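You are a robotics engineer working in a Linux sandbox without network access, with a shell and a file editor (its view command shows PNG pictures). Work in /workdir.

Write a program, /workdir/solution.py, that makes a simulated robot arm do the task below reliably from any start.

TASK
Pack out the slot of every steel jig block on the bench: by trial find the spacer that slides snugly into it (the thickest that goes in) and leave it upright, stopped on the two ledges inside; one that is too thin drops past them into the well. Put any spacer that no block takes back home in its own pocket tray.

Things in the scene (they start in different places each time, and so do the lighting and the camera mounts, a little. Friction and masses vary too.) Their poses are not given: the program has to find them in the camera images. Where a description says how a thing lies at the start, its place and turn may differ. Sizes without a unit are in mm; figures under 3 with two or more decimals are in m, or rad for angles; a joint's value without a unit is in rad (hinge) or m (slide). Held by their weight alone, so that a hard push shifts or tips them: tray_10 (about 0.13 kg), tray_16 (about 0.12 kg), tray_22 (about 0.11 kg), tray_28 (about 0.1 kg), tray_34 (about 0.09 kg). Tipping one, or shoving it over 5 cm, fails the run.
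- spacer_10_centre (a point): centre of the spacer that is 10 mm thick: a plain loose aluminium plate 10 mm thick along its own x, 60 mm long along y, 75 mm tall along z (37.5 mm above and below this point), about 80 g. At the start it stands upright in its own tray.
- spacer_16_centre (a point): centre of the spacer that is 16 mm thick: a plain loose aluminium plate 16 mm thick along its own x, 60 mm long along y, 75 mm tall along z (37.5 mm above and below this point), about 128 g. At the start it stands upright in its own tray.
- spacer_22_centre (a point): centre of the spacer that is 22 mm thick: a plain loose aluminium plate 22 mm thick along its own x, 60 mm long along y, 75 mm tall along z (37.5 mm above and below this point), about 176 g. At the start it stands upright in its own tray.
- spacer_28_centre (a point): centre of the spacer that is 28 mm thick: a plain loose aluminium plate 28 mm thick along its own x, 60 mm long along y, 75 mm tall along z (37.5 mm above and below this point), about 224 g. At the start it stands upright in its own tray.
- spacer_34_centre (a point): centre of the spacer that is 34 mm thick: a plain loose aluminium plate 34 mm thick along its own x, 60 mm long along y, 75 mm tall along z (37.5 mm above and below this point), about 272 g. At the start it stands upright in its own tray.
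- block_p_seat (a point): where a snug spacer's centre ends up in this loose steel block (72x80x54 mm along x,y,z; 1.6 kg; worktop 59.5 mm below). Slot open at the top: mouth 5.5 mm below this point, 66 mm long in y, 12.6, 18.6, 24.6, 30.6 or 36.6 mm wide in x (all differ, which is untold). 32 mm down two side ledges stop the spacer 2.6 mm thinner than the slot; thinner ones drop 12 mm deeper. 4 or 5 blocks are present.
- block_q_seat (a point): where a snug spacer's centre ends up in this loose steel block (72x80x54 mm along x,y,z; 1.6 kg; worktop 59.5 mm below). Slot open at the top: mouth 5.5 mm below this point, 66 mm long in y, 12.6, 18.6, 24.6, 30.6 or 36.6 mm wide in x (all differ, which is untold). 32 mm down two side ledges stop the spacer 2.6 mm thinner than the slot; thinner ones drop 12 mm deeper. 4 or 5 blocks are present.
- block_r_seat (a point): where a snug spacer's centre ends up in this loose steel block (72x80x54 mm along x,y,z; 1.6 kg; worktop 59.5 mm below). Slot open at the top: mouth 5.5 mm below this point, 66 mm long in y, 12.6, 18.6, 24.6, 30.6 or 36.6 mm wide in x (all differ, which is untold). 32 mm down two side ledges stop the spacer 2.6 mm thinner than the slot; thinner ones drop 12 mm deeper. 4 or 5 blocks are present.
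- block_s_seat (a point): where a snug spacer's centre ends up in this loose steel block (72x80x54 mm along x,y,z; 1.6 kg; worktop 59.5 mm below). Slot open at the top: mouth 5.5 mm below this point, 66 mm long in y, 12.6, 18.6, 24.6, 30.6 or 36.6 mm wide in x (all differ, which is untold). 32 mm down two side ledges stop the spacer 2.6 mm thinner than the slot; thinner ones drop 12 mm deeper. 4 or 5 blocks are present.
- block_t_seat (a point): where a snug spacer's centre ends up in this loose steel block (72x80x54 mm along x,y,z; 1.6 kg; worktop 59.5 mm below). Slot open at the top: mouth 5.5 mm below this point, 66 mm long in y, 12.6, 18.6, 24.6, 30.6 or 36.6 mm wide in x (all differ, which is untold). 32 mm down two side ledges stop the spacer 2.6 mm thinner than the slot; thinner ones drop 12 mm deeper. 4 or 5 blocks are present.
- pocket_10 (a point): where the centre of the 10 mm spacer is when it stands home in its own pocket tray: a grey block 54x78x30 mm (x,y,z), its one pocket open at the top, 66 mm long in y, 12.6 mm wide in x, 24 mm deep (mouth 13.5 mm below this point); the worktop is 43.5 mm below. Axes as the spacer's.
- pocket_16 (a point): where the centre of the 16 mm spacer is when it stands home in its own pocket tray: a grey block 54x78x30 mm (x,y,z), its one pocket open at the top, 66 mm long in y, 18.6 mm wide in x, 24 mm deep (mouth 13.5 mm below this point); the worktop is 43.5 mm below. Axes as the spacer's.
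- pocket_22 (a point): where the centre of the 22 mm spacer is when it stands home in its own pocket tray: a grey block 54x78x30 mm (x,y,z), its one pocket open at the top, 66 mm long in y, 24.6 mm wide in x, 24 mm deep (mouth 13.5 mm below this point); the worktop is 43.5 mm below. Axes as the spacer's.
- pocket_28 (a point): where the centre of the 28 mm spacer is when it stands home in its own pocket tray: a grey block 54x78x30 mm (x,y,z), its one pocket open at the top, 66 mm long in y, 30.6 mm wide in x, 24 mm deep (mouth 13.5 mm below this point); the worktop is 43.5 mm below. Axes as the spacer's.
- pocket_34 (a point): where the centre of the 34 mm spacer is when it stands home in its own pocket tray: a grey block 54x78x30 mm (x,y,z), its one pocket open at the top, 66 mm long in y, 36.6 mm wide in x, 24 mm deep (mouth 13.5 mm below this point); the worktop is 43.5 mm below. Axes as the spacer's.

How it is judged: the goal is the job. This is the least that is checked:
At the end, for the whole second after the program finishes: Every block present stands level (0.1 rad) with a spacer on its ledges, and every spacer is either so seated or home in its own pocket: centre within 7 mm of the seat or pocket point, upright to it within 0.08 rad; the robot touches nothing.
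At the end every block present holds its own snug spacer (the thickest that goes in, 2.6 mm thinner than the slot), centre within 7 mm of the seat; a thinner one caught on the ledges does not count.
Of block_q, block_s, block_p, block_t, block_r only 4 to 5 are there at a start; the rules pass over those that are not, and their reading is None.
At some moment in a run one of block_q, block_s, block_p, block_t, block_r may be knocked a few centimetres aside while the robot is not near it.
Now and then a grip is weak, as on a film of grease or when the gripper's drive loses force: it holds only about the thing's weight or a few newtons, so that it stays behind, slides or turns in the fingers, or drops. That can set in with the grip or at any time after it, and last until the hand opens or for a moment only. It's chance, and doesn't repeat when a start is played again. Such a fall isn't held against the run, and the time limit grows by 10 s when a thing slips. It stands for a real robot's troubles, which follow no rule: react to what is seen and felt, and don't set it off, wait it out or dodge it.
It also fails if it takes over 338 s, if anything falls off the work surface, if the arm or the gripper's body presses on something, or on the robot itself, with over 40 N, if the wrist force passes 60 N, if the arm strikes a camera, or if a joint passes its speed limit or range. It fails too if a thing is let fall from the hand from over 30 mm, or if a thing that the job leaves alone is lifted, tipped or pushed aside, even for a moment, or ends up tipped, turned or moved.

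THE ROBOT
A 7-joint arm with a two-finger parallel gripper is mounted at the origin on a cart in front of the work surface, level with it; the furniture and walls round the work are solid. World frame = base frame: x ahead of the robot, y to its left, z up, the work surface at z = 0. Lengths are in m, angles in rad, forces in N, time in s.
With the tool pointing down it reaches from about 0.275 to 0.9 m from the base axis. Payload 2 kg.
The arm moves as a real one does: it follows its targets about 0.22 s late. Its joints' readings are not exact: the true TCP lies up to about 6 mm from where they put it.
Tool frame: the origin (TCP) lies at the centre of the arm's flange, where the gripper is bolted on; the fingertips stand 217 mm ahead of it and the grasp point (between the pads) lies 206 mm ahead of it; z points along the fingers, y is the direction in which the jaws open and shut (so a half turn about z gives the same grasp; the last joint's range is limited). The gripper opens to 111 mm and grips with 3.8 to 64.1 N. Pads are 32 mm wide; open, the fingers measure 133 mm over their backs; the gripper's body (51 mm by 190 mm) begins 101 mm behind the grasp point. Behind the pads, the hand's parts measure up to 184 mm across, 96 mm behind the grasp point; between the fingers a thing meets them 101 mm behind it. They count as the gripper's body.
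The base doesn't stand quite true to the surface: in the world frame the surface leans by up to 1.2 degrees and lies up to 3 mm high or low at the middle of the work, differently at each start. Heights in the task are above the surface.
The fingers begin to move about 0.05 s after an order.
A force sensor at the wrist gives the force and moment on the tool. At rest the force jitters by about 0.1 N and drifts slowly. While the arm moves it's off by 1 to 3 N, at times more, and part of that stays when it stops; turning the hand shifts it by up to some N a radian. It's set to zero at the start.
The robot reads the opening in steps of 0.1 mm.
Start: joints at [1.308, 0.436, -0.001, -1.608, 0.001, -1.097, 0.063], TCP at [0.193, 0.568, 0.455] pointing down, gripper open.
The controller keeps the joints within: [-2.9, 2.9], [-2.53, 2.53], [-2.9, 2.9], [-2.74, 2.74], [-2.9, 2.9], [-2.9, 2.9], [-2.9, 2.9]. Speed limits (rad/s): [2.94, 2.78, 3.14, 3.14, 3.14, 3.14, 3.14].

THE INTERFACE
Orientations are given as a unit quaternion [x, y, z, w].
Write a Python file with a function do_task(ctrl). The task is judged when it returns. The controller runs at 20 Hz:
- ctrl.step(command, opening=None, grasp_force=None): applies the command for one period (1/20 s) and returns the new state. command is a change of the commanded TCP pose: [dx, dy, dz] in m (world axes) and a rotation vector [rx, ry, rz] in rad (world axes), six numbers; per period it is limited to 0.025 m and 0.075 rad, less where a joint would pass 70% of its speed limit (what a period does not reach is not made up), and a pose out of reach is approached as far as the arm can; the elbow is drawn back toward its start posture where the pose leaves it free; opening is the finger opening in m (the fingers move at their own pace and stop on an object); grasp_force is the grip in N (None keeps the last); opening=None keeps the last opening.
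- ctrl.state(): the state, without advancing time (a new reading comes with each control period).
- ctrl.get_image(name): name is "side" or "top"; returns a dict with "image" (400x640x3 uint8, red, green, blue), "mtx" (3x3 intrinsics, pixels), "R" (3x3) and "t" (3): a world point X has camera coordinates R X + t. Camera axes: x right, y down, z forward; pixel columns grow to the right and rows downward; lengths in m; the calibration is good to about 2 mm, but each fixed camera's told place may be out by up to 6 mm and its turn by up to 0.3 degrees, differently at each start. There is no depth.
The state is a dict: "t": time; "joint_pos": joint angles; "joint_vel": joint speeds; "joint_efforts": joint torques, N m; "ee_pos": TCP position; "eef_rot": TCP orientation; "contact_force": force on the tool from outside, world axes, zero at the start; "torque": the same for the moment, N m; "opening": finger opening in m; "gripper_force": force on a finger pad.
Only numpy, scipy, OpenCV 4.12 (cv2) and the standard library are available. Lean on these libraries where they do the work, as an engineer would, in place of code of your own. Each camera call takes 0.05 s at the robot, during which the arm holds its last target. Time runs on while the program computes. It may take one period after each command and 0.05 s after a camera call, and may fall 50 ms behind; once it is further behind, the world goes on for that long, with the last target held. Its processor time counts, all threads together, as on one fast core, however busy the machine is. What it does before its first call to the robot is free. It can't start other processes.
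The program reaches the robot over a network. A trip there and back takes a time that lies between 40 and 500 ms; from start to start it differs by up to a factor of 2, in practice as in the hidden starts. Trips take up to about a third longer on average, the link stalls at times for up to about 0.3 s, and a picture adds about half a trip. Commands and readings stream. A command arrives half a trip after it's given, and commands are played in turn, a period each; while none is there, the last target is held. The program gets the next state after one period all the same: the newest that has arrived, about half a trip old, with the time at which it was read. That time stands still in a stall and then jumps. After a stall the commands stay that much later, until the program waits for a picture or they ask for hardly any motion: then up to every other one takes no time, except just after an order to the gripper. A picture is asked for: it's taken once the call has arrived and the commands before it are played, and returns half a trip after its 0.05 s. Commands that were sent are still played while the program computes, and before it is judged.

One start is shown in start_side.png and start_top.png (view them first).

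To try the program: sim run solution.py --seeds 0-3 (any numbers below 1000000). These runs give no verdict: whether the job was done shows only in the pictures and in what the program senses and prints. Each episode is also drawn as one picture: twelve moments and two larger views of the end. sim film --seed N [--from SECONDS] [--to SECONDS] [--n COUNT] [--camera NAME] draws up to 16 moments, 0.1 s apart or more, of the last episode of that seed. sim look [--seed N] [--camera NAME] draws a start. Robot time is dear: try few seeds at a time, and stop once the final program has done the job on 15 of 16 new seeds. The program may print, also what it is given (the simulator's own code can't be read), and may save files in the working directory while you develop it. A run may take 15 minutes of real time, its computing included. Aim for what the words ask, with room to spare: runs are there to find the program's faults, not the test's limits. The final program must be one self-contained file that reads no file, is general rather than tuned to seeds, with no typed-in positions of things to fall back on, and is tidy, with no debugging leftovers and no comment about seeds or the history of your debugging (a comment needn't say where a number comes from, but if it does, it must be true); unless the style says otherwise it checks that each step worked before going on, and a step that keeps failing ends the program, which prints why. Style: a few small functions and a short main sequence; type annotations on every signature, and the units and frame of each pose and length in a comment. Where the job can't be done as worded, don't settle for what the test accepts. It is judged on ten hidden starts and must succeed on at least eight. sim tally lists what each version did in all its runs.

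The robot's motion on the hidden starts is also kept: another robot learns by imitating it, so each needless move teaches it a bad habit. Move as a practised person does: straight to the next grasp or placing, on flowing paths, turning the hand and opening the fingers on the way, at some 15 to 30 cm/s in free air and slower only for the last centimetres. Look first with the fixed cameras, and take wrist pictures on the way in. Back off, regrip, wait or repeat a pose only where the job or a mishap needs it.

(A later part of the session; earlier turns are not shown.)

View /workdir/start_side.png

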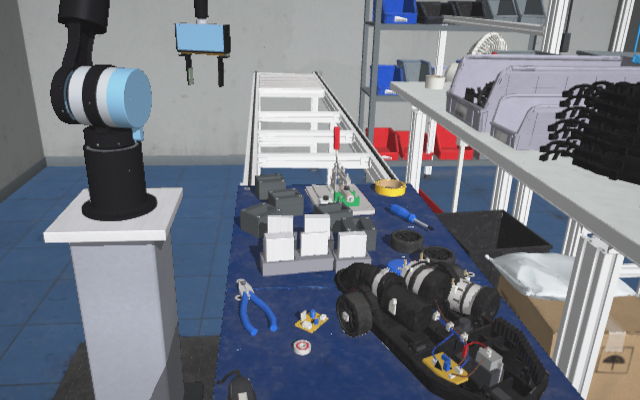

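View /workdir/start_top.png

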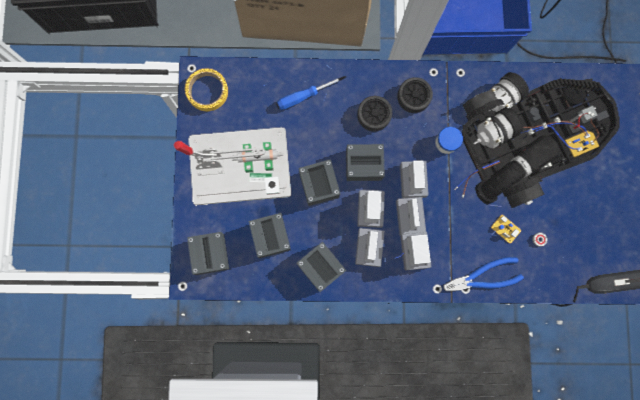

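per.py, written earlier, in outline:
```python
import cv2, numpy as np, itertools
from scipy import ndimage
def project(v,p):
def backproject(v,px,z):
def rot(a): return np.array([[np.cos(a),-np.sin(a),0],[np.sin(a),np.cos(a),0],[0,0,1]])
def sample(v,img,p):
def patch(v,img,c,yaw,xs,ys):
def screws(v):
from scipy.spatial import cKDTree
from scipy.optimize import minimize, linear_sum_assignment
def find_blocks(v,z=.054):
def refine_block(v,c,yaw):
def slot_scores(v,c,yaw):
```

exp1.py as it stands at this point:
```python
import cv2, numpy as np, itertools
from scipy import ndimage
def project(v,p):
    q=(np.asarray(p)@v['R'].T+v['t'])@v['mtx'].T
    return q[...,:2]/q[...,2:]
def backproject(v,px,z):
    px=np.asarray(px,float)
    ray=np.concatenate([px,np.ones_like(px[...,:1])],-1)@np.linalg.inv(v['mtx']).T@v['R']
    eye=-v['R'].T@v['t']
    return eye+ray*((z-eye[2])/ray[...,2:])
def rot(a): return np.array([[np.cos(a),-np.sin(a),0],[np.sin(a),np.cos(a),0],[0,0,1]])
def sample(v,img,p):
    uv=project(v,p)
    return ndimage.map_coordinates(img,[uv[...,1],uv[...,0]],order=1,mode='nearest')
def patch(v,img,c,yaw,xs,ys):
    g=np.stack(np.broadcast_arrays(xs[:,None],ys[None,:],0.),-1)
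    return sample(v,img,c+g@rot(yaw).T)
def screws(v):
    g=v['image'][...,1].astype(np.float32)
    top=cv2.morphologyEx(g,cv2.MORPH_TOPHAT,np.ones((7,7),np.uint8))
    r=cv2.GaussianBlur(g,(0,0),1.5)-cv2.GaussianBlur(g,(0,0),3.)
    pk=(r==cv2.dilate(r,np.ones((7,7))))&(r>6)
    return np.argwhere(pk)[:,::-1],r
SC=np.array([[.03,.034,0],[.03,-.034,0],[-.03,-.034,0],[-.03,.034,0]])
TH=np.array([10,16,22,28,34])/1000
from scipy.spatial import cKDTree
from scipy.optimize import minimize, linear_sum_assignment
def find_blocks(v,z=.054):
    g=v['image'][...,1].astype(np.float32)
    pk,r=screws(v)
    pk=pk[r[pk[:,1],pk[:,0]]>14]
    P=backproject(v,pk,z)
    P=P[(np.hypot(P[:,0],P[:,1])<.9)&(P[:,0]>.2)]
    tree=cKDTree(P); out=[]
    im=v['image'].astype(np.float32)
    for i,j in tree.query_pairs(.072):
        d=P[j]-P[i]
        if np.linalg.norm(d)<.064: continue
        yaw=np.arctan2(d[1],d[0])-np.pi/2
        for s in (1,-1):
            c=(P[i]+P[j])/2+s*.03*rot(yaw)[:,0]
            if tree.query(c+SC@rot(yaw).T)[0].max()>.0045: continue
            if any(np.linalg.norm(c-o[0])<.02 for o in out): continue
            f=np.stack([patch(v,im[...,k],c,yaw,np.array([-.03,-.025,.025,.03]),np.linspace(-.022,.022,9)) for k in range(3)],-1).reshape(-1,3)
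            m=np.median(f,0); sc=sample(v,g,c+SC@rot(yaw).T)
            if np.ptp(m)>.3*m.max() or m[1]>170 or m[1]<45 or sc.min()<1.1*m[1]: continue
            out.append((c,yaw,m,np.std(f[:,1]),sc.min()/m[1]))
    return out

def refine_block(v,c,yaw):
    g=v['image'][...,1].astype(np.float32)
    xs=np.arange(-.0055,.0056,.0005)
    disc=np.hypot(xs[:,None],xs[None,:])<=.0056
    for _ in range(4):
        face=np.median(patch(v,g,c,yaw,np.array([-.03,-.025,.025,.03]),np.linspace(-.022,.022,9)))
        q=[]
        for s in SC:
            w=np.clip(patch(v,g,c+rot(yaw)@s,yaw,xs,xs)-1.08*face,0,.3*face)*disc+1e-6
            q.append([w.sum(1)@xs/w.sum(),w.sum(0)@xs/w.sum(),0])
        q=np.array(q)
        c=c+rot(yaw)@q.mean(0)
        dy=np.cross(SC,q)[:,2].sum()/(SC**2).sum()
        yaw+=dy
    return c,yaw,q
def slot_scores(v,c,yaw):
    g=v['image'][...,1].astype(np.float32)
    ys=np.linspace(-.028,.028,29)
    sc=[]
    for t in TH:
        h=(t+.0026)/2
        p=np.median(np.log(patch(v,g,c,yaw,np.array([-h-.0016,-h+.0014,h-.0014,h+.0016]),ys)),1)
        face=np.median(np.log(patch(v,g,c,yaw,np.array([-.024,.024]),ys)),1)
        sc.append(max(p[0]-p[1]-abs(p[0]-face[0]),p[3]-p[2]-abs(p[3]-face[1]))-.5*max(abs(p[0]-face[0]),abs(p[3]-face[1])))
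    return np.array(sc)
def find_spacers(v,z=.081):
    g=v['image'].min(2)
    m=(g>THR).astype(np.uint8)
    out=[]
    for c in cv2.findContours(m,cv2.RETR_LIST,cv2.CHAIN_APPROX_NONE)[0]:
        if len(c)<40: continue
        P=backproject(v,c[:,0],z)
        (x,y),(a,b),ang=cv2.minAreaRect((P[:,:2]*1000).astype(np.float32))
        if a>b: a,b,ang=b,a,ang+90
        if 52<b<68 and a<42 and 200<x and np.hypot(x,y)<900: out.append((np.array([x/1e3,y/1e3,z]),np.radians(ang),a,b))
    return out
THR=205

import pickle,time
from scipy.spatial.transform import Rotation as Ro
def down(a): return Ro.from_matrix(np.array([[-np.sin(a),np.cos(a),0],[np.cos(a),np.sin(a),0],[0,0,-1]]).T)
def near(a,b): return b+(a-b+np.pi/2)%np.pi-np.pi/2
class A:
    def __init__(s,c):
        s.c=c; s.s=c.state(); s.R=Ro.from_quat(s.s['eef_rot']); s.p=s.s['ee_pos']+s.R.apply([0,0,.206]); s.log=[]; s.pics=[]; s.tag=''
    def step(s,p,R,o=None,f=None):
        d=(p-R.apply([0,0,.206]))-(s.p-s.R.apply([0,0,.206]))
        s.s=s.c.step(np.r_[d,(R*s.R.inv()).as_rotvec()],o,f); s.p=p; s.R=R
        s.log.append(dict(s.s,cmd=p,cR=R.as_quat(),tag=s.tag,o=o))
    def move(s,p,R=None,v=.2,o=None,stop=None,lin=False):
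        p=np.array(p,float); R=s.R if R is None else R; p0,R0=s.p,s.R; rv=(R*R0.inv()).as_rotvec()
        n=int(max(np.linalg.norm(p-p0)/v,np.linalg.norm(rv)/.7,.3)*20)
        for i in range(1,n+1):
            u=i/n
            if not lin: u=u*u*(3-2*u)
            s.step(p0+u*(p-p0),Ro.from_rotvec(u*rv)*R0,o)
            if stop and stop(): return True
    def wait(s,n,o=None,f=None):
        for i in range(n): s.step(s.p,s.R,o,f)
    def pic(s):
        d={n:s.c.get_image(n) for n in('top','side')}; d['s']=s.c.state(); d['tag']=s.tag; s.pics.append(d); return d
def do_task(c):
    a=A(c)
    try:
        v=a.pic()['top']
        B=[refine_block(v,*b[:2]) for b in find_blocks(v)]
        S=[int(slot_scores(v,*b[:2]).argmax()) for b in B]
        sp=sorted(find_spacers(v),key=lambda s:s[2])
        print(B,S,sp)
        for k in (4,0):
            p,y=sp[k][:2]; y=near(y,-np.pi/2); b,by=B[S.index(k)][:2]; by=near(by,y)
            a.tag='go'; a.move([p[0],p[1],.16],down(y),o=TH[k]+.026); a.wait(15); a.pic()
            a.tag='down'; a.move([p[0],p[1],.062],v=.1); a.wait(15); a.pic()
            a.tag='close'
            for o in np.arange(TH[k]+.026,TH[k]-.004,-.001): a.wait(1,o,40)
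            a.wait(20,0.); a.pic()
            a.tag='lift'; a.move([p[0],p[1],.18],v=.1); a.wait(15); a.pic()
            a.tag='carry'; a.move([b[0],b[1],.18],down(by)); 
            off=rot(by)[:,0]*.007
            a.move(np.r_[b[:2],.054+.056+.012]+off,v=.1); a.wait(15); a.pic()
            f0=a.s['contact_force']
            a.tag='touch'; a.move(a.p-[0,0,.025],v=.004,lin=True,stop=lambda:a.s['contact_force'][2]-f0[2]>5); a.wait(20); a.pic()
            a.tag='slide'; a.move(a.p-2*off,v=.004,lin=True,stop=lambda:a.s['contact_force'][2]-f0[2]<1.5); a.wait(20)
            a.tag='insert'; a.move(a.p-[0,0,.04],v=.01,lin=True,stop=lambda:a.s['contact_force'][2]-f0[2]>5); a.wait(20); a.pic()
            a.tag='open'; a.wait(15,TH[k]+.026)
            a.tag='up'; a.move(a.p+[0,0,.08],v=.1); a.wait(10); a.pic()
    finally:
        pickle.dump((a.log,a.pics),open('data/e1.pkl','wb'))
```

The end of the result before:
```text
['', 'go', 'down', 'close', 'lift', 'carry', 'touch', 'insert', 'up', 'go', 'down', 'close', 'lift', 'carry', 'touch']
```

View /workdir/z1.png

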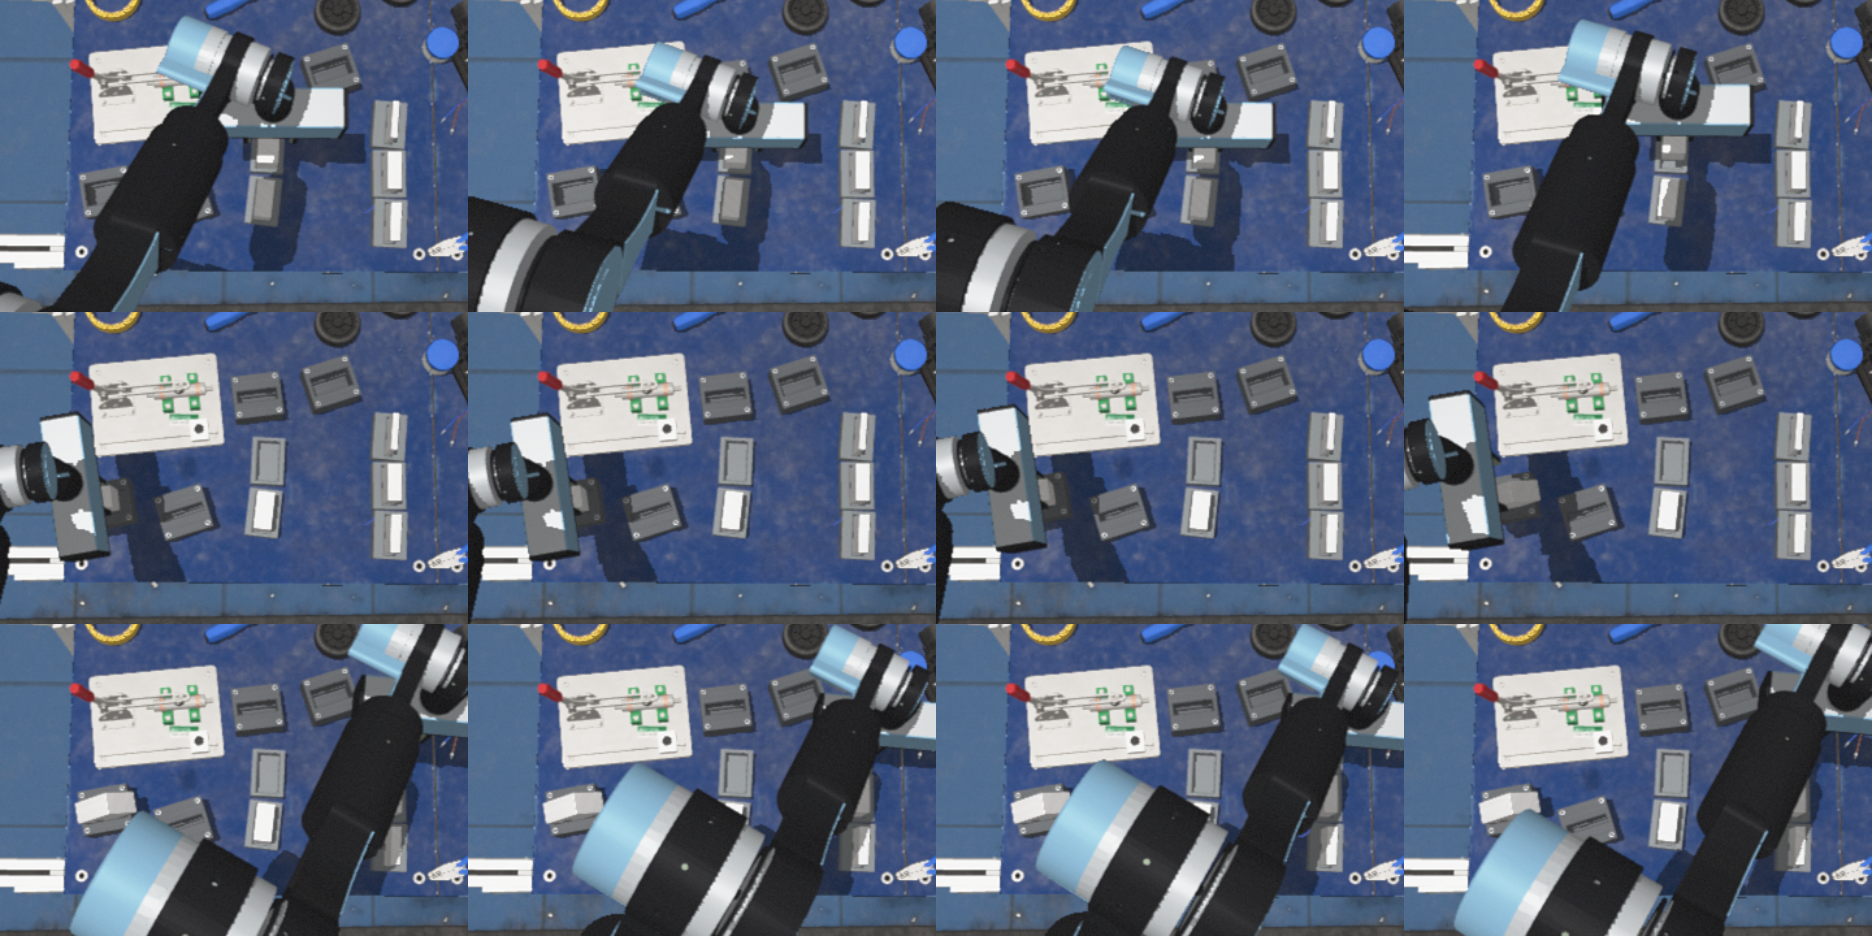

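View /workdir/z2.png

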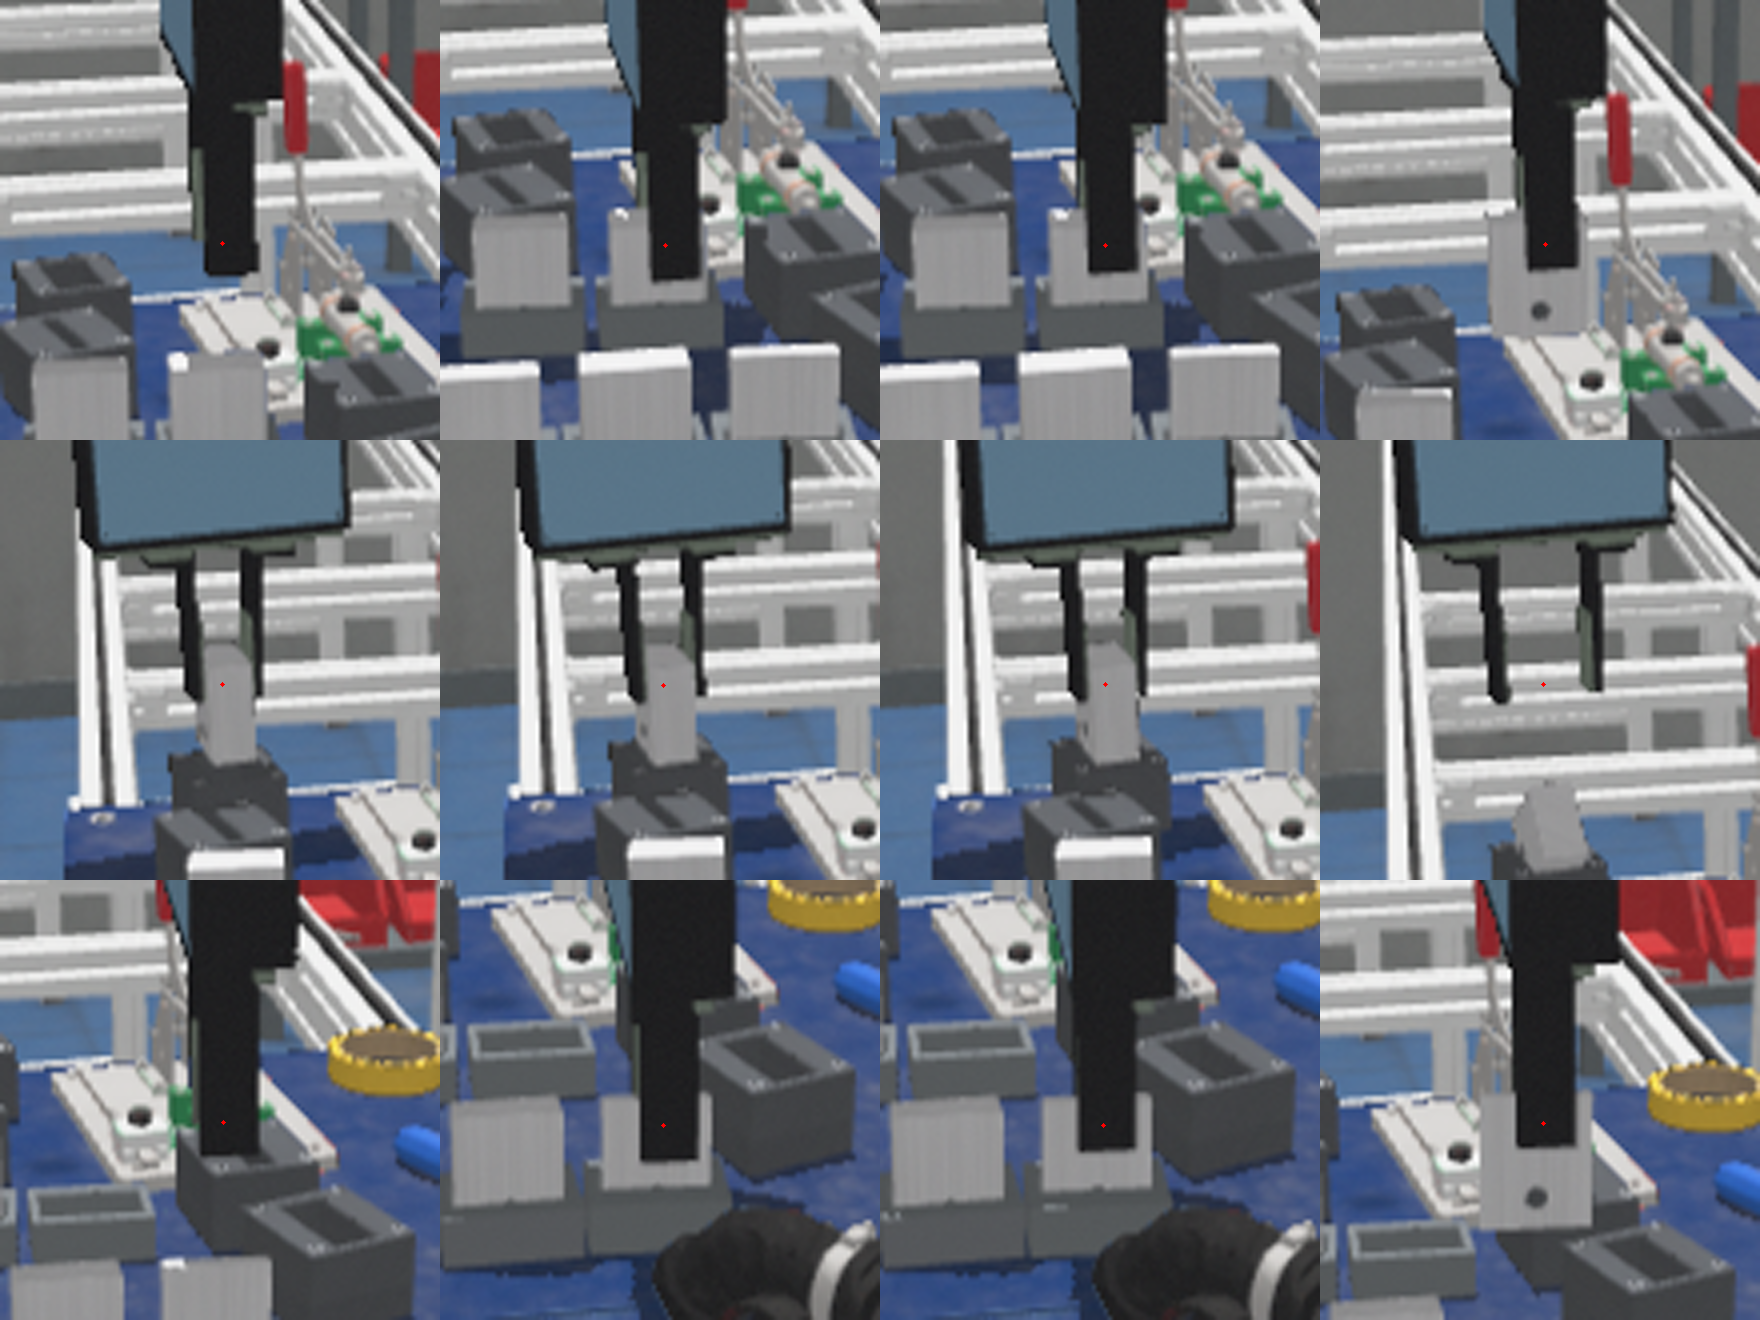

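```bash
cd /workdir; cat > show3.py <<'E'
import pickle,numpy as np,cv2,sys,itertools
from per import *
from scipy.spatial.transform import Rotation as Ro
log,pics=pickle.load(open('data/e1.pkl','rb'))
def draw(im,v,R,p,c,h,o,k):
    C=np.array(list(itertools.product((-1,1),repeat=3)))
    U=(project(v,(C*h+c)@R.T+p)-o+.5)*k
    for i,j in itertools.combinations(range(8),2):
        if np.abs(C[i]-C[j]).sum()==2: cv2.line(im,tuple(U[i].astype(int)),tuple(U[j].astype(int)),(255,0,0),1)
rows=[]
for n in('top','side'):
  L=[]
  for i in (1,5,13):
    p=pics[i];s=p['s'];R=Ro.from_quat(s['eef_rot']).as_matrix();g=s['ee_pos']
    o=project(p[n],g+R@[0,0,.1]).astype(int)-(65,70)
    im=cv2.resize((255*(p[n]['image'][max(o[1],0):o[1]+140,o[0]:o[0]+130]/255.)**.7).astype(np.uint8),(650,700),interpolation=cv2.INTER_CUBIC)
    draw(im,p[n],R,g+[.005,0,0],[0,0,.065],[.0255,.095,.04],o,5)
    for q in(-1,1): draw(im,p[n],R,g+[.005,0,0],[0,q*(s['opening']/2+.0055),.167],[.016,.0055,.05],o,5)
    L.append(im)
  rows.append(np.hstack(L))
cv2.imwrite('z1.png',np.vstack(rows)[...,::-1])
E
python3 show3.py
```

View /workdir/z1.png

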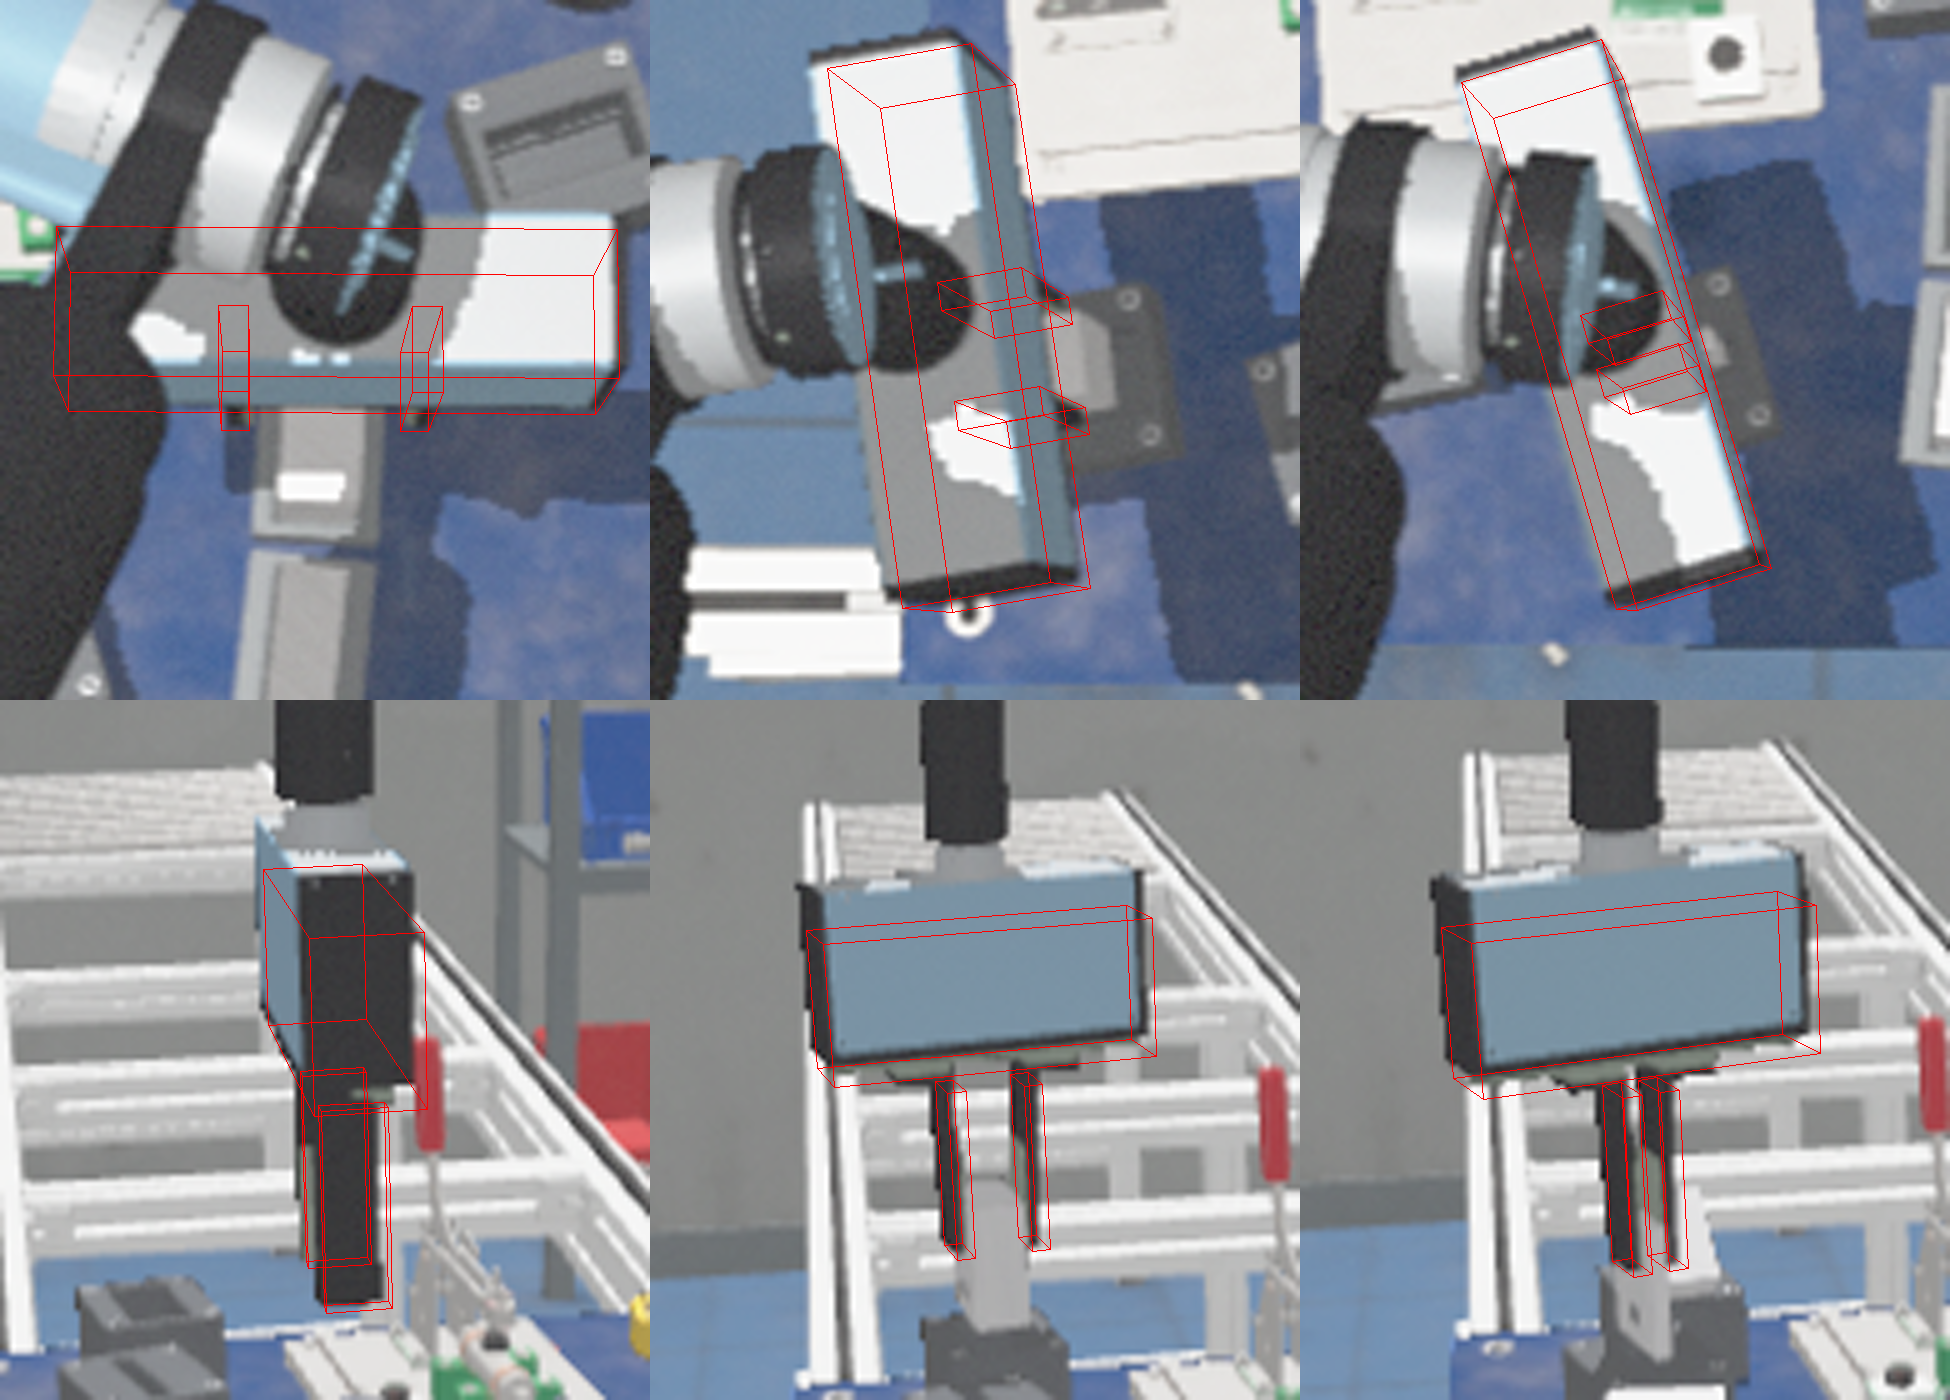

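```bash
cd /workdir; python3 - <<'E'
s=open('exp1.py').read()
s=s[:s.index("def do_task")]
s+='''
def do_task(c):
    a=A(c)
    try:
        v=a.pic()['top']
        sp=sorted([s for s in find_spacers(v) if s[0][1]<-.1],key=lambda s:s[2])
        for x,y,yaw,o in [(.42,.08,0,.05),(.42,.08,-.8,.03),(.42,-.05,-1.57,.04),(.42,-.18,-2.4,.06),(.5,-.15,-3,.04),(.64,-.15,-2.2,.04),(.64,-.25,-1.5,.05),(.64,-.25,-.6,.03),(.55,-.35,0,.05),(.42,-.35,.7,.04),(.42,-.35,1.4,.04),(.5,-.2,.8,.04),(.5,-.2,-.6,.05)]:
            a.tag='pose'; a.move([x,y,.125 if y<0 else .14],down(yaw),v=.25,o=o); a.wait(12); a.pic()
        k=3
        p,y=sp[k][:2]; y=near(y,-np.pi/2)
        a.tag='go'; a.move([p[0],p[1],.13],down(y),o=TH[k]+.03)
        a.tag='down'; a.move([p[0],p[1],.072],v=.1); a.wait(10); a.pic()
        for f in (5,10,16):
            a.tag='close'; a.wait(14,0.,f)
            a.tag='press%d'%f; a.move(a.p-[0,0,.005],v=.01,lin=True); a.wait(12)
            a.tag='open'; a.wait(8,TH[k]+.02)
    finally:
        pickle.dump((a.log,a.pics),open('data/e2.pkl','wb'))
'''
open('exp2.py','w').write(s)
E
sim run exp2.py --seeds 1; python3 - <<'E'
import pickle,numpy as np
from scipy.spatial.transform import Rotation as Ro
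np.set_printoptions(linewidth=200,suppress=True,precision=2)
log,pics=pickle.load(open('/workdir/data/e2.pkl','rb'))
for i,s in enumerate(log):
    if s['tag'][:2] in('pr','cl','op'):
        g=s['ee_pos']+Ro.from_quat(s['eef_rot']).apply([0,0,.206])
        print(i,s['tag'],round(s['t'],2),s['cmd'][2:]*1e3,(g-s['cmd'])*1e3,s['contact_force'],s['torque'],round(s['opening']*1e3,1),round(s['gripper_force'],1))
for p in pics: print(p['s']['t'],p['s']['contact_force'],p['s']['torque'])
E
```

```text
seed 1: ran (38.42 s)
  peaks (forces smoothed over 0.04 s; joint_speed as a share of its limit): {'wrist_N': 34.29, 'joint_speed': 0.53}
seed 1 drawn, picture: /workdir/pics/film_3_1.png
1 run
510 close 30.58 [72.] [ 0.11 -0.14  0.21] [-0.4   0.36  0.21] [ 0.01  0.   -0.  ] 58.1 0.0
511 close 30.62 [72.] [ 0.07 -0.14  0.15] [-0.44  0.31  0.07] [0.   0.   0.01] 58.1 0.0
512 close 30.67 [72.] [ 0.09 -0.13  0.15] [-0.47  0.39  0.09] [ 0.02 -0.    0.  ] 56.9 0.0
513 close 30.73 [72.] [ 0.09 -0.08  0.07] [-0.47  0.36  0.1 ] [0.01 0.   0.  ] 46.3 0.0
514 close 30.77 [72.] [ 0.15 -0.18  0.05] [-0.56 -1.01  0.65] [-0.13 -0.03  0.02] 33.5 0.0
515 close 30.82 [72.] [ 0.26 -0.26  0.04] [-0.54  0.34  1.26] [0.07 0.09 0.01] 28.1 5.0
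516 close 30.87 [72.] [ 0.29 -0.21  0.07] [-0.31 -0.44  0.96] [-0.1   0.02 -0.01] 28.1 5.0
517 close 30.93 [72.] [ 0.23 -0.14  0.05] [-0.21 -0.22  0.36] [-0.08 -0.01 -0.  ] 28.1 5.0
518 close 30.98 [72.] [ 0.21 -0.08  0.06] [-0.05 -0.29  0.39] [-0.08 -0.04 -0.  ] 28.1 5.0
519 close 31.02 [72.] [ 0.19 -0.02  0.08] [-0.11 -0.28  0.29] [-0.07 -0.05 -0.  ] 28.1 5.0
520 close 31.07 [72.] [ 0.15 -0.04  0.07] [-0.09 -0.15  0.37] [-0.05 -0.05 -0.01] 28.1 5.0
521 close 31.12 [72.] [ 0.17 -0.03  0.07] [-0.05 -0.12  0.48] [-0.03 -0.07 -0.  ] 28.1 5.0
522 close 31.18 [72.] [ 0.16 -0.04  0.07] [-0.05 -0.02  0.48] [-0.02 -0.07  0.  ] 28.1 5.0
523 close 31.21 [72.] [ 0.16 -0.02  0.07] [-0.02 -0.01  0.51] [-0.01 -0.07 -0.01] 28.1 5.0
524 press5 31.27 [71.5] [ 0.14 -0.06  0.59] [-0.02 -0.05  0.65] [-0.01 -0.08 -0.  ] 28.1 5.0
525 press5 31.32 [71.] [ 0.13 -0.02  1.05] [-0.06 -0.    0.62] [-0.   -0.08 -0.01] 28.1 5.0
526 press5 31.38 [70.5] [ 0.17 -0.03  1.58] [ 0.   -0.06  0.69] [ 0.01 -0.1   0.01] 28.1 5.0
527 press5 31.43 [70.] [ 0.18 -0.05  2.09] [-0.04  0.03  1.39] [ 0.04 -0.08 -0.  ] 28.1 5.0
528 press5 31.48 [69.5] [ 0.16 -0.08  2.54] [-0.22  0.05  2.59] [ 0.02 -0.03 -0.01] 28.1 5.0
529 press5 31.52 [69.] [ 0.2  -0.25  2.91] [-0.55 -0.3   3.38] [-0.08  0.05 -0.  ] 27.9 5.0
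530 press5 31.57 [68.5] [ 0.22 -0.51  3.31] [-0.92 -0.69  5.31] [-0.13  0.11 -0.02] 27.9 5.0
531 press5 31.62 [68.] [ 0.23 -0.82  3.65] [-1.37 -0.72  8.17] [-0.12  0.19 -0.02] 27.9 5.0
532 press5 31.68 [67.5] [ 0.22 -1.03  4.01] [-1.41  0.5   9.56] [ 0.15  0.17 -0.  ] 28.1 5.0
533 press5 31.73 [67.] [ 0.27 -1.02  4.31] [-1.92  0.02  9.73] [ 0.04  0.25 -0.  ] 28.1 5.0
534 press5 31.78 [67.] [ 0.33 -1.05  3.98] [-1.74  0.21  9.56] [ 0.06  0.24 -0.  ] 28.1 5.0
535 press5 31.82 [67.] [ 0.36 -1.03  3.8 ] [-1.97  0.21  9.67] [ 0.06  0.26 -0.01] 28.1 5.0
536 press5 31.88 [67.] [ 0.42 -1.01  3.45] [-1.97  0.35  9.65] [0.1  0.26 0.  ] 28.1 5.0
537 press5 31.93 [67.] [ 0.46 -1.02  3.21] [-1.78  0.31  9.28] [0.11 0.26 0.  ] 28.1 5.0
538 press5 31.98 [67.] [ 0.53 -1.02  2.99] [-1.76  0.57  9.59] [0.12 0.24 0.01] 28.1 5.0
539 press5 32.02 [67.] [ 0.56 -1.01  2.78] [-1.67  0.46  9.42] [ 0.12  0.22 -0.  ] 28.1 5.0
540 press5 32.07 [67.] [ 0.6  -1.02  2.64] [-1.53  0.42  9.53] [0.13 0.22 0.01] 28.1 5.0
541 press5 32.12 [67.] [ 0.62 -0.99  2.44] [-1.47  0.28  9.49] [0.11 0.2  0.01] 28.1 5.0
542 press5 32.18 [67.] [ 0.65 -1.    2.25] [-1.46  0.35  9.54] [0.1  0.17 0.  ] 28.1 5.0
543 press5 32.22 [67.] [ 0.66 -0.99  2.15] [-1.54  0.23  9.6 ] [ 0.1   0.17 -0.  ] 28.1 5.0
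544 press5 32.27 [67.] [ 0.69 -1.01  2.02] [-1.39  0.19  9.66] [ 0.09  0.14 -0.  ] 28.1 5.0
545 press5 32.33 [67.] [ 0.7  -1.01  1.86] [-1.34  0.15  9.66] [ 0.09  0.12 -0.  ] 28.1 5.0
546 open 32.38 [67.] [ 0.7  -1.    1.72] [-1.07  0.35  9.63] [ 0.08  0.09 -0.01] 28.1 5.0
547 open 32.42 [67.] [ 0.73 -0.97  1.59] [-1.07  0.28  9.59] [0.07 0.08 0.  ] 28.1 5.0
548 open 32.48 [67.] [ 0.73 -0.97  1.43] [ 0.24 -0.8   1.38] [-0.09 -0.11  0.  ] 28.4 0.0
549 open 32.52 [67.] [ 0.47 -0.4   0.93] [-0.48  0.06  0.71] [ 0.01 -0.02 -0.  ] 36.0 0.0
550 open 32.58 [67.] [0.06 0.08 0.52] [-0.59  0.04  0.08] [ 0.01  0.01 -0.01] 43.8 0.0
551 open 32.62 [67.] [-0.08  0.27  0.29] [-0.75  0.04  0.13] [0.02 0.   0.  ] 46.6 0.0
552 open 32.66 [67.] [-0.12  0.28  0.2 ] [-0.73 -0.01  0.11] [ 0.02  0.02 -0.01] 47.3 0.0
553 open 32.73 [67.] [-0.02  0.11  0.15] [-0.7  -0.06  0.28] [ 0.01  0.01 -0.01] 47.8 0.0
554 close 32.77 [67.] [0.01 0.06 0.05] [-0.85  0.07  0.21] [ 0.01 -0.   -0.  ] 47.9 0.0
555 close 32.81 [67.] [ 0.02  0.04 -0.  ] [-0.63  0.08  0.24] [ 0.02 -0.01 -0.01] 47.9 0.0
556 close 32.88 [67.] [-0.01  0.04 -0.15] [-0.78  0.02  0.36] [ 0.01 -0.   -0.01] 47.6 0.0
557 close 32.92 [67.] [-0.05  0.04 -0.26] [-0.59 -0.05  0.31] [ 0.01  0.01 -0.  ] 40.0 0.0
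558 close 32.97 [67.] [-0.06  0.07 -0.35] [-1.    0.5   0.77] [-0.21  0.02 -0.  ] 30.1 1.2
559 close 33.02 [67.] [-0.03 -0.01 -0.37] [-1.19  0.39  3.13] [ 0.2   0.09 -0.  ] 27.9 10.0
560 close 33.07 [67.] [-0.03 -0.01 -0.36] [-1.2   0.41  2.05] [0.19 0.11 0.  ] 27.9 10.0
561 close 33.12 [67.] [-0.05  0.02 -0.34] [-0.78 -0.13  0.47] [ 0.02 -0.02  0.01] 27.9 10.0
562 close 33.17 [67.] [-0.02  0.04 -0.35] [-0.79 -0.26  0.03] [-0.01  0.01 -0.  ] 27.9 10.0
563 close 33.23 [67.] [-0.04  0.03 -0.33] [-0.74 -0.36 -0.41] [-0.03 -0.01 -0.  ] 27.9 10.0
564 close 33.27 [67.] [-0.04  0.05 -0.32] [-0.58 -0.37 -0.93] [-0.05 -0.02 -0.  ] 27.9 10.0
565 close 33.33 [67.] [-0.05  0.09 -0.34] [-0.62 -0.35 -1.29] [-0.04 -0.02 -0.  ] 27.9 10.0
566 close 33.38 [67.] [-0.11  0.11 -0.32] [-0.82 -0.38 -1.67] [-0.04 -0.    0.  ] 27.9 10.0
567 close 33.42 [67.] [-0.11  0.11 -0.28] [-0.78 -0.27 -1.7 ] [-0.04  0.01 -0.01] 27.9 10.0
568 press10 33.48 [66.44] [-0.12  0.13  0.29] [-0.79 -0.34 -1.79] [-0.03  0.02 -0.01] 27.9 10.0
569 press10 33.52 [65.89] [-0.09  0.1   0.9 ] [-0.92 -0.03 -1.69] [-0.01  0.02  0.  ] 27.9 10.0
570 press10 33.58 [65.33] [-0.09  0.09  1.51] [-0.86 -0.15 -1.63] [0.   0.01 0.  ] 27.9 10.0
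571 press10 33.62 [64.78] [-0.06  0.13  2.09] [-0.93 -0.03 -1.61] [ 0.03  0.02 -0.  ] 27.9 10.0
572 press10 33.67 [64.22] [0.04 0.06 2.61] [-0.75  0.06 -1.62] [ 0.01  0.02 -0.01] 27.9 10.0
573 press10 33.73 [63.67] [0.13 0.01 3.03] [-0.7  -0.02 -1.62] [ 0.02  0.01 -0.01] 27.9 10.0
574 press10 33.77 [63.11] [ 0.17 -0.04  3.53] [-1.19  0.65  2.84] [ 0.26  0.14 -0.  ] 27.9 10.0
575 press10 33.83 [62.56] [ 0.17 -0.11  4.02] [-1.47  0.73  3.63] [0.28 0.24 0.  ] 27.9 10.0
576 press10 33.87 [62.] [ 0.27 -0.28  4.54] [-1.76  0.89  5.11] [0.35 0.31 0.01] 27.9 10.0
577 press10 33.92 [62.] [ 0.35 -0.43  4.46] [-2.39  1.51  9.18] [0.55 0.43 0.01] 27.9 10.0
578 press10 33.98 [62.] [ 0.35 -0.57  4.4 ] [-2.79  1.38 11.51] [ 0.58  0.52 -0.  ] 27.9 10.0
579 press10 34.01 [62.] [ 0.45 -0.75  4.34] [-2.85  1.23 13.09] [ 0.56  0.53 -0.  ] 27.9 10.0
580 press10 34.06 [62.] [ 0.59 -1.02  4.24] [-3.02  2.83 18.72] [0.84 0.59 0.01] 28.1 10.0
581 press10 34.12 [62.] [ 0.66 -1.01  4.07] [-3.63  2.98 18.62] [0.88 0.69 0.02] 28.1 10.0
582 press10 34.17 [62.] [ 0.66 -1.02  3.94] [-3.59  3.08 18.62] [0.88 0.68 0.02] 28.1 10.0
583 press10 34.23 [62.] [ 0.74 -0.98  3.74] [-3.68  3.08 18.75] [0.87 0.66 0.02] 28.1 10.0
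584 press10 34.27 [62.] [ 0.76 -1.01  3.65] [-3.6   3.08 18.88] [0.87 0.65 0.01] 28.1 10.0
585 press10 34.32 [62.] [ 0.8  -1.01  3.58] [-3.51  2.99 18.84] [0.88 0.64 0.02] 28.1 10.0
586 press10 34.38 [62.] [ 0.8 -1.   3.5] [-3.53  2.92 18.87] [0.88 0.63 0.02] 28.1 10.0
587 press10 34.42 [62.] [ 0.84 -0.98  3.45] [-3.44  3.01 18.77] [0.87 0.61 0.02] 28.1 10.0
588 press10 34.48 [62.] [ 0.86 -1.    3.4 ] [-3.4   3.05 18.87] [0.87 0.61 0.01] 28.1 10.0
589 open 34.52 [62.] [ 0.85 -0.98  3.33] [-3.31  3.04 18.98] [0.87 0.6  0.02] 28.1 10.0
590 open 34.57 [62.] [ 0.89 -0.98  3.28] [-3.4   3.04 18.97] [0.87 0.6  0.02] 28.1 10.0
591 open 34.62 [62.] [ 0.91 -0.97  3.24] [-3.33  3.1  19.09] [0.87 0.59 0.02] 28.1 10.0
592 open 34.67 [62.] [ 1.35 -1.09  2.61] [-0.16 -0.6   1.  ] [-0.04 -0.06  0.  ] 34.3 0.0
593 open 34.72 [62.] [ 1.13 -0.74  1.85] [-0.53 -0.21  0.25] [ 0.01 -0.01 -0.  ] 42.9 0.0
594 open 34.77 [62.] [ 0.73 -0.38  1.14] [-0.62 -0.16 -0.  ] [ 0.02 -0.   -0.01] 46.6 0.0
595 open 34.82 [62.] [ 0.56 -0.3   0.79] [-0.47 -0.11 -0.04] [ 0.02  0.   -0.  ] 47.3 0.0
596 open 34.88 [62.] [ 0.44 -0.26  0.46] [-0.28 -0.12  0.  ] [0.02 0.   0.  ] 47.8 0.0
597 close 34.92 [62.] [ 0.36 -0.28  0.31] [-0.36 -0.03 -0.03] [ 0.02  0.   -0.  ] 47.9 0.0
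598 close 34.98 [62.] [ 0.35 -0.27  0.21] [-0.4  -0.05  0.24] [0.01 0.01 0.  ] 47.9 0.0
599 close 35.02 [62.] [ 0.34 -0.24  0.16] [-0.5  -0.13  0.2 ] [ 0.02  0.   -0.01] 47.6 0.0
600 close 35.07 [62.] [ 0.33 -0.22  0.11] [-0.34 -0.03  0.19] [ 0.01 -0.01 -0.01] 41.7 0.0
601 close 35.12 [62.] [ 0.31 -0.18  0.07] [-0.43 -0.08  0.24] [ 0.01 -0.    0.  ] 30.1 0.0
602 close 35.17 [62.] [ 0.28 -0.22  0.06] [-0.75  0.07  1.67] [ 0.03 -0.04 -0.01] 27.9 16.0
603 close 35.23 [62.] [ 0.32 -0.24  0.05] [-0.59  0.14  2.6 ] [ 0.08 -0.02  0.01] 27.9 16.0
604 close 35.27 [62.] [ 0.32 -0.21  0.04] [-0.55  0.28  3.48] [ 0.12 -0.02  0.01] 27.9 16.0
605 close 35.33 [62.] [ 0.31 -0.23  0.05] [-0.6   0.31  4.3 ] [ 0.15 -0.01 -0.  ] 27.9 16.0
606 close 35.38 [62.] [ 0.33 -0.23  0.03] [-0.58  0.44  5.22] [0.18 0.   0.  ] 27.9 16.0
607 close 35.42 [62.] [ 0.32 -0.24  0.02] [-0.79  0.55  6.06] [0.21 0.01 0.  ] 27.9 16.0
608 close 35.47 [62.] [ 0.32 -0.27  0.03] [-0.93  0.61  6.99] [0.26 0.02 0.  ] 27.9 16.0
609 close 35.52 [62.] [ 0.31 -0.26  0.01] [-0.82  0.78  8.04] [0.31 0.03 0.  ] 27.9 16.0
610 close 35.58 [62.] [ 0.32 -0.24 -0.  ] [-0.95  0.93  8.95] [0.36 0.03 0.  ] 27.9 16.0
611 press16 35.63 [61.44] [ 0.34 -0.28  0.56] [-0.98  0.94  9.87] [0.41 0.05 0.  ] 27.9 16.0
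612 press16 35.67 [60.89] [ 0.32 -0.28  1.12] [-1.02  1.16 10.59] [0.43 0.06 0.  ] 27.9 16.0
613 press16 35.73 [60.33] [ 0.33 -0.27  1.66] [-1.21  1.24 11.47] [0.48 0.06 0.  ] 27.9 16.0
614 press16 35.77 [59.78] [ 0.35 -0.3   2.21] [-1.34  1.37 11.87] [0.51 0.1  0.01] 27.9 16.0
615 press16 35.83 [59.22] [ 0.35 -0.31  2.77] [-1.59  1.63 12.52] [ 0.57  0.16 -0.01] 27.9 16.0
616 press16 35.88 [58.67] [ 0.33 -0.36  3.29] [-1.39  1.58 13.92] [0.58 0.12 0.  ] 27.9 16.0
617 press16 35.92 [58.11] [ 0.33 -0.36  3.84] [-1.4   1.31 14.25] [ 0.48  0.14 -0.  ] 27.9 16.0
618 press16 35.98 [57.56] [ 0.34 -0.41  4.38] [-1.81  1.79 16.18] [ 0.64  0.2  -0.01] 27.9 16.0
619 press16 36.01 [57.] [ 0.34 -0.43  4.9 ] [-2.05  1.82 16.89] [ 0.68  0.28 -0.  ] 27.9 16.0
620 press16 36.07 [57.] [ 0.32 -0.52  4.85] [-2.28  2.23 19.77] [ 0.84  0.38 -0.  ] 27.9 16.0
621 press16 36.12 [57.] [ 0.31 -0.63  4.74] [-3.2   2.56 22.71] [ 0.91  0.54 -0.03] 27.9 16.0
622 press16 36.17 [57.] [ 0.34 -0.75  4.68] [-3.82  4.35 30.99] [ 1.24  0.59 -0.03] 27.9 16.0
623 press16 36.23 [57.] [ 0.35 -0.78  4.63] [-3.96  4.77 31.32] [ 1.3   0.69 -0.02] 27.9 16.0
624 press16 36.27 [57.] [ 0.34 -0.81  4.54] [-4.42  5.07 31.12] [ 1.36  0.79 -0.  ] 27.9 16.0
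625 press16 36.32 [57.] [ 0.4  -0.78  4.42] [-4.66  5.04 31.03] [ 1.37  0.86 -0.01] 27.9 16.0
626 press16 36.38 [57.] [ 0.45 -0.79  4.2 ] [-4.34  4.83 31.25] [ 1.35  0.83 -0.01] 27.9 16.0
627 press16 36.42 [57.] [ 0.5  -0.78  4.08] [-4.3   5.1  32.34] [ 1.43  0.82 -0.  ] 27.9 16.0
628 press16 36.47 [57.] [ 0.52 -0.81  4.06] [-4.52  5.14 33.68] [ 1.41  0.8  -0.01] 27.9 16.0
629 press16 36.52 [57.] [ 0.5  -0.82  4.04] [-4.86  5.53 33.67] [ 1.5   0.93 -0.  ] 27.9 16.0
630 press16 36.58 [57.] [ 0.52 -0.81  4.  ] [-4.62  5.19 32.62] [ 1.4   0.85 -0.  ] 27.9 16.0
631 press16 36.62 [57.] [ 0.54 -0.83  4.01] [-4.89  5.58 34.09] [1.51 0.92 0.  ] 27.9 16.0
632 open 36.67 [57.] [ 0.56 -0.87  3.98] [-4.61  5.26 32.51] [1.43 0.87 0.  ] 27.9 16.0
633 open 36.73 [57.] [ 0.57 -0.86  3.97] [-4.59  5.51 34.05] [ 1.46  0.88 -0.  ] 27.9 16.0
634 open 36.77 [57.] [ 0.74 -0.95  3.82] [ 0.08 -0.66  3.13] [-0.08 -0.06 -0.01] 28.4 0.0
635 open 36.83 [57.] [ 1.05 -0.84  2.54] [ 0.3  -0.88  0.99] [-0.07 -0.13 -0.01] 36.0 0.0
636 open 36.88 [57.] [ 0.29 -0.11  1.13] [-0.78  0.03  0.49] [ 0.03  0.   -0.01] 43.8 0.0
637 open 36.92 [57.] [-0.27  0.36  0.16] [-0.53 -0.05  0.21] [ 0.03 -0.01 -0.  ] 46.5 0.0
638 open 36.97 [57.] [-0.42  0.49 -0.28] [-0.59  0.13  0.39] [ 0.02 -0.01 -0.  ] 47.3 0.0
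639 open 37.02 [57.] [-0.58  0.42 -0.49] [-0.43 -0.14  0.37] [ 0.01 -0.   -0.01] 47.8 0.0
0.2833 [ 0.04 -0.02  0.04] [ 0.   -0.01 -0.  ]
3.375 [0.   0.41 0.02] [0.01 0.01 0.01]
5.4083 [-0.15  0.07  0.18] [ 0.  0. -0.]
7.4583 [-0.61  0.01  0.21] [ 0.01  0.   -0.  ]
9.5583 [-0.68  0.58  0.14] [ 0.01  0.   -0.01]
11.3333 [-0.67  0.89 -0.1 ] [ 0.01 -0.   -0.01]
13.3417 [-0.68  0.4   0.1 ] [ 0.02 -0.   -0.01]
15.2583 [-0.52  0.16 -0.16] [0.01 0.01 0.01]
17.4833 [ 0.06  0.18 -0.06] [ 0.01 -0.01 -0.01]
19.275 [ 0.48  0.01 -0.09] [ 0.02 -0.   -0.  ]
21.1917 [0.41 0.43 0.04] [ 0.02 -0.01 -0.  ]
23.075 [0.08 1.37 0.25] [ 0.02  0.   -0.02]
24.8583 [0.39 0.57 0.24] [ 0.03 -0.   -0.02]
27.8583 [-0.02  0.07 -0.02] [ 0.01  0.01 -0.  ]
30.525 [-0.44  0.33  0.09] [ 0.01 -0.    0.01]
```

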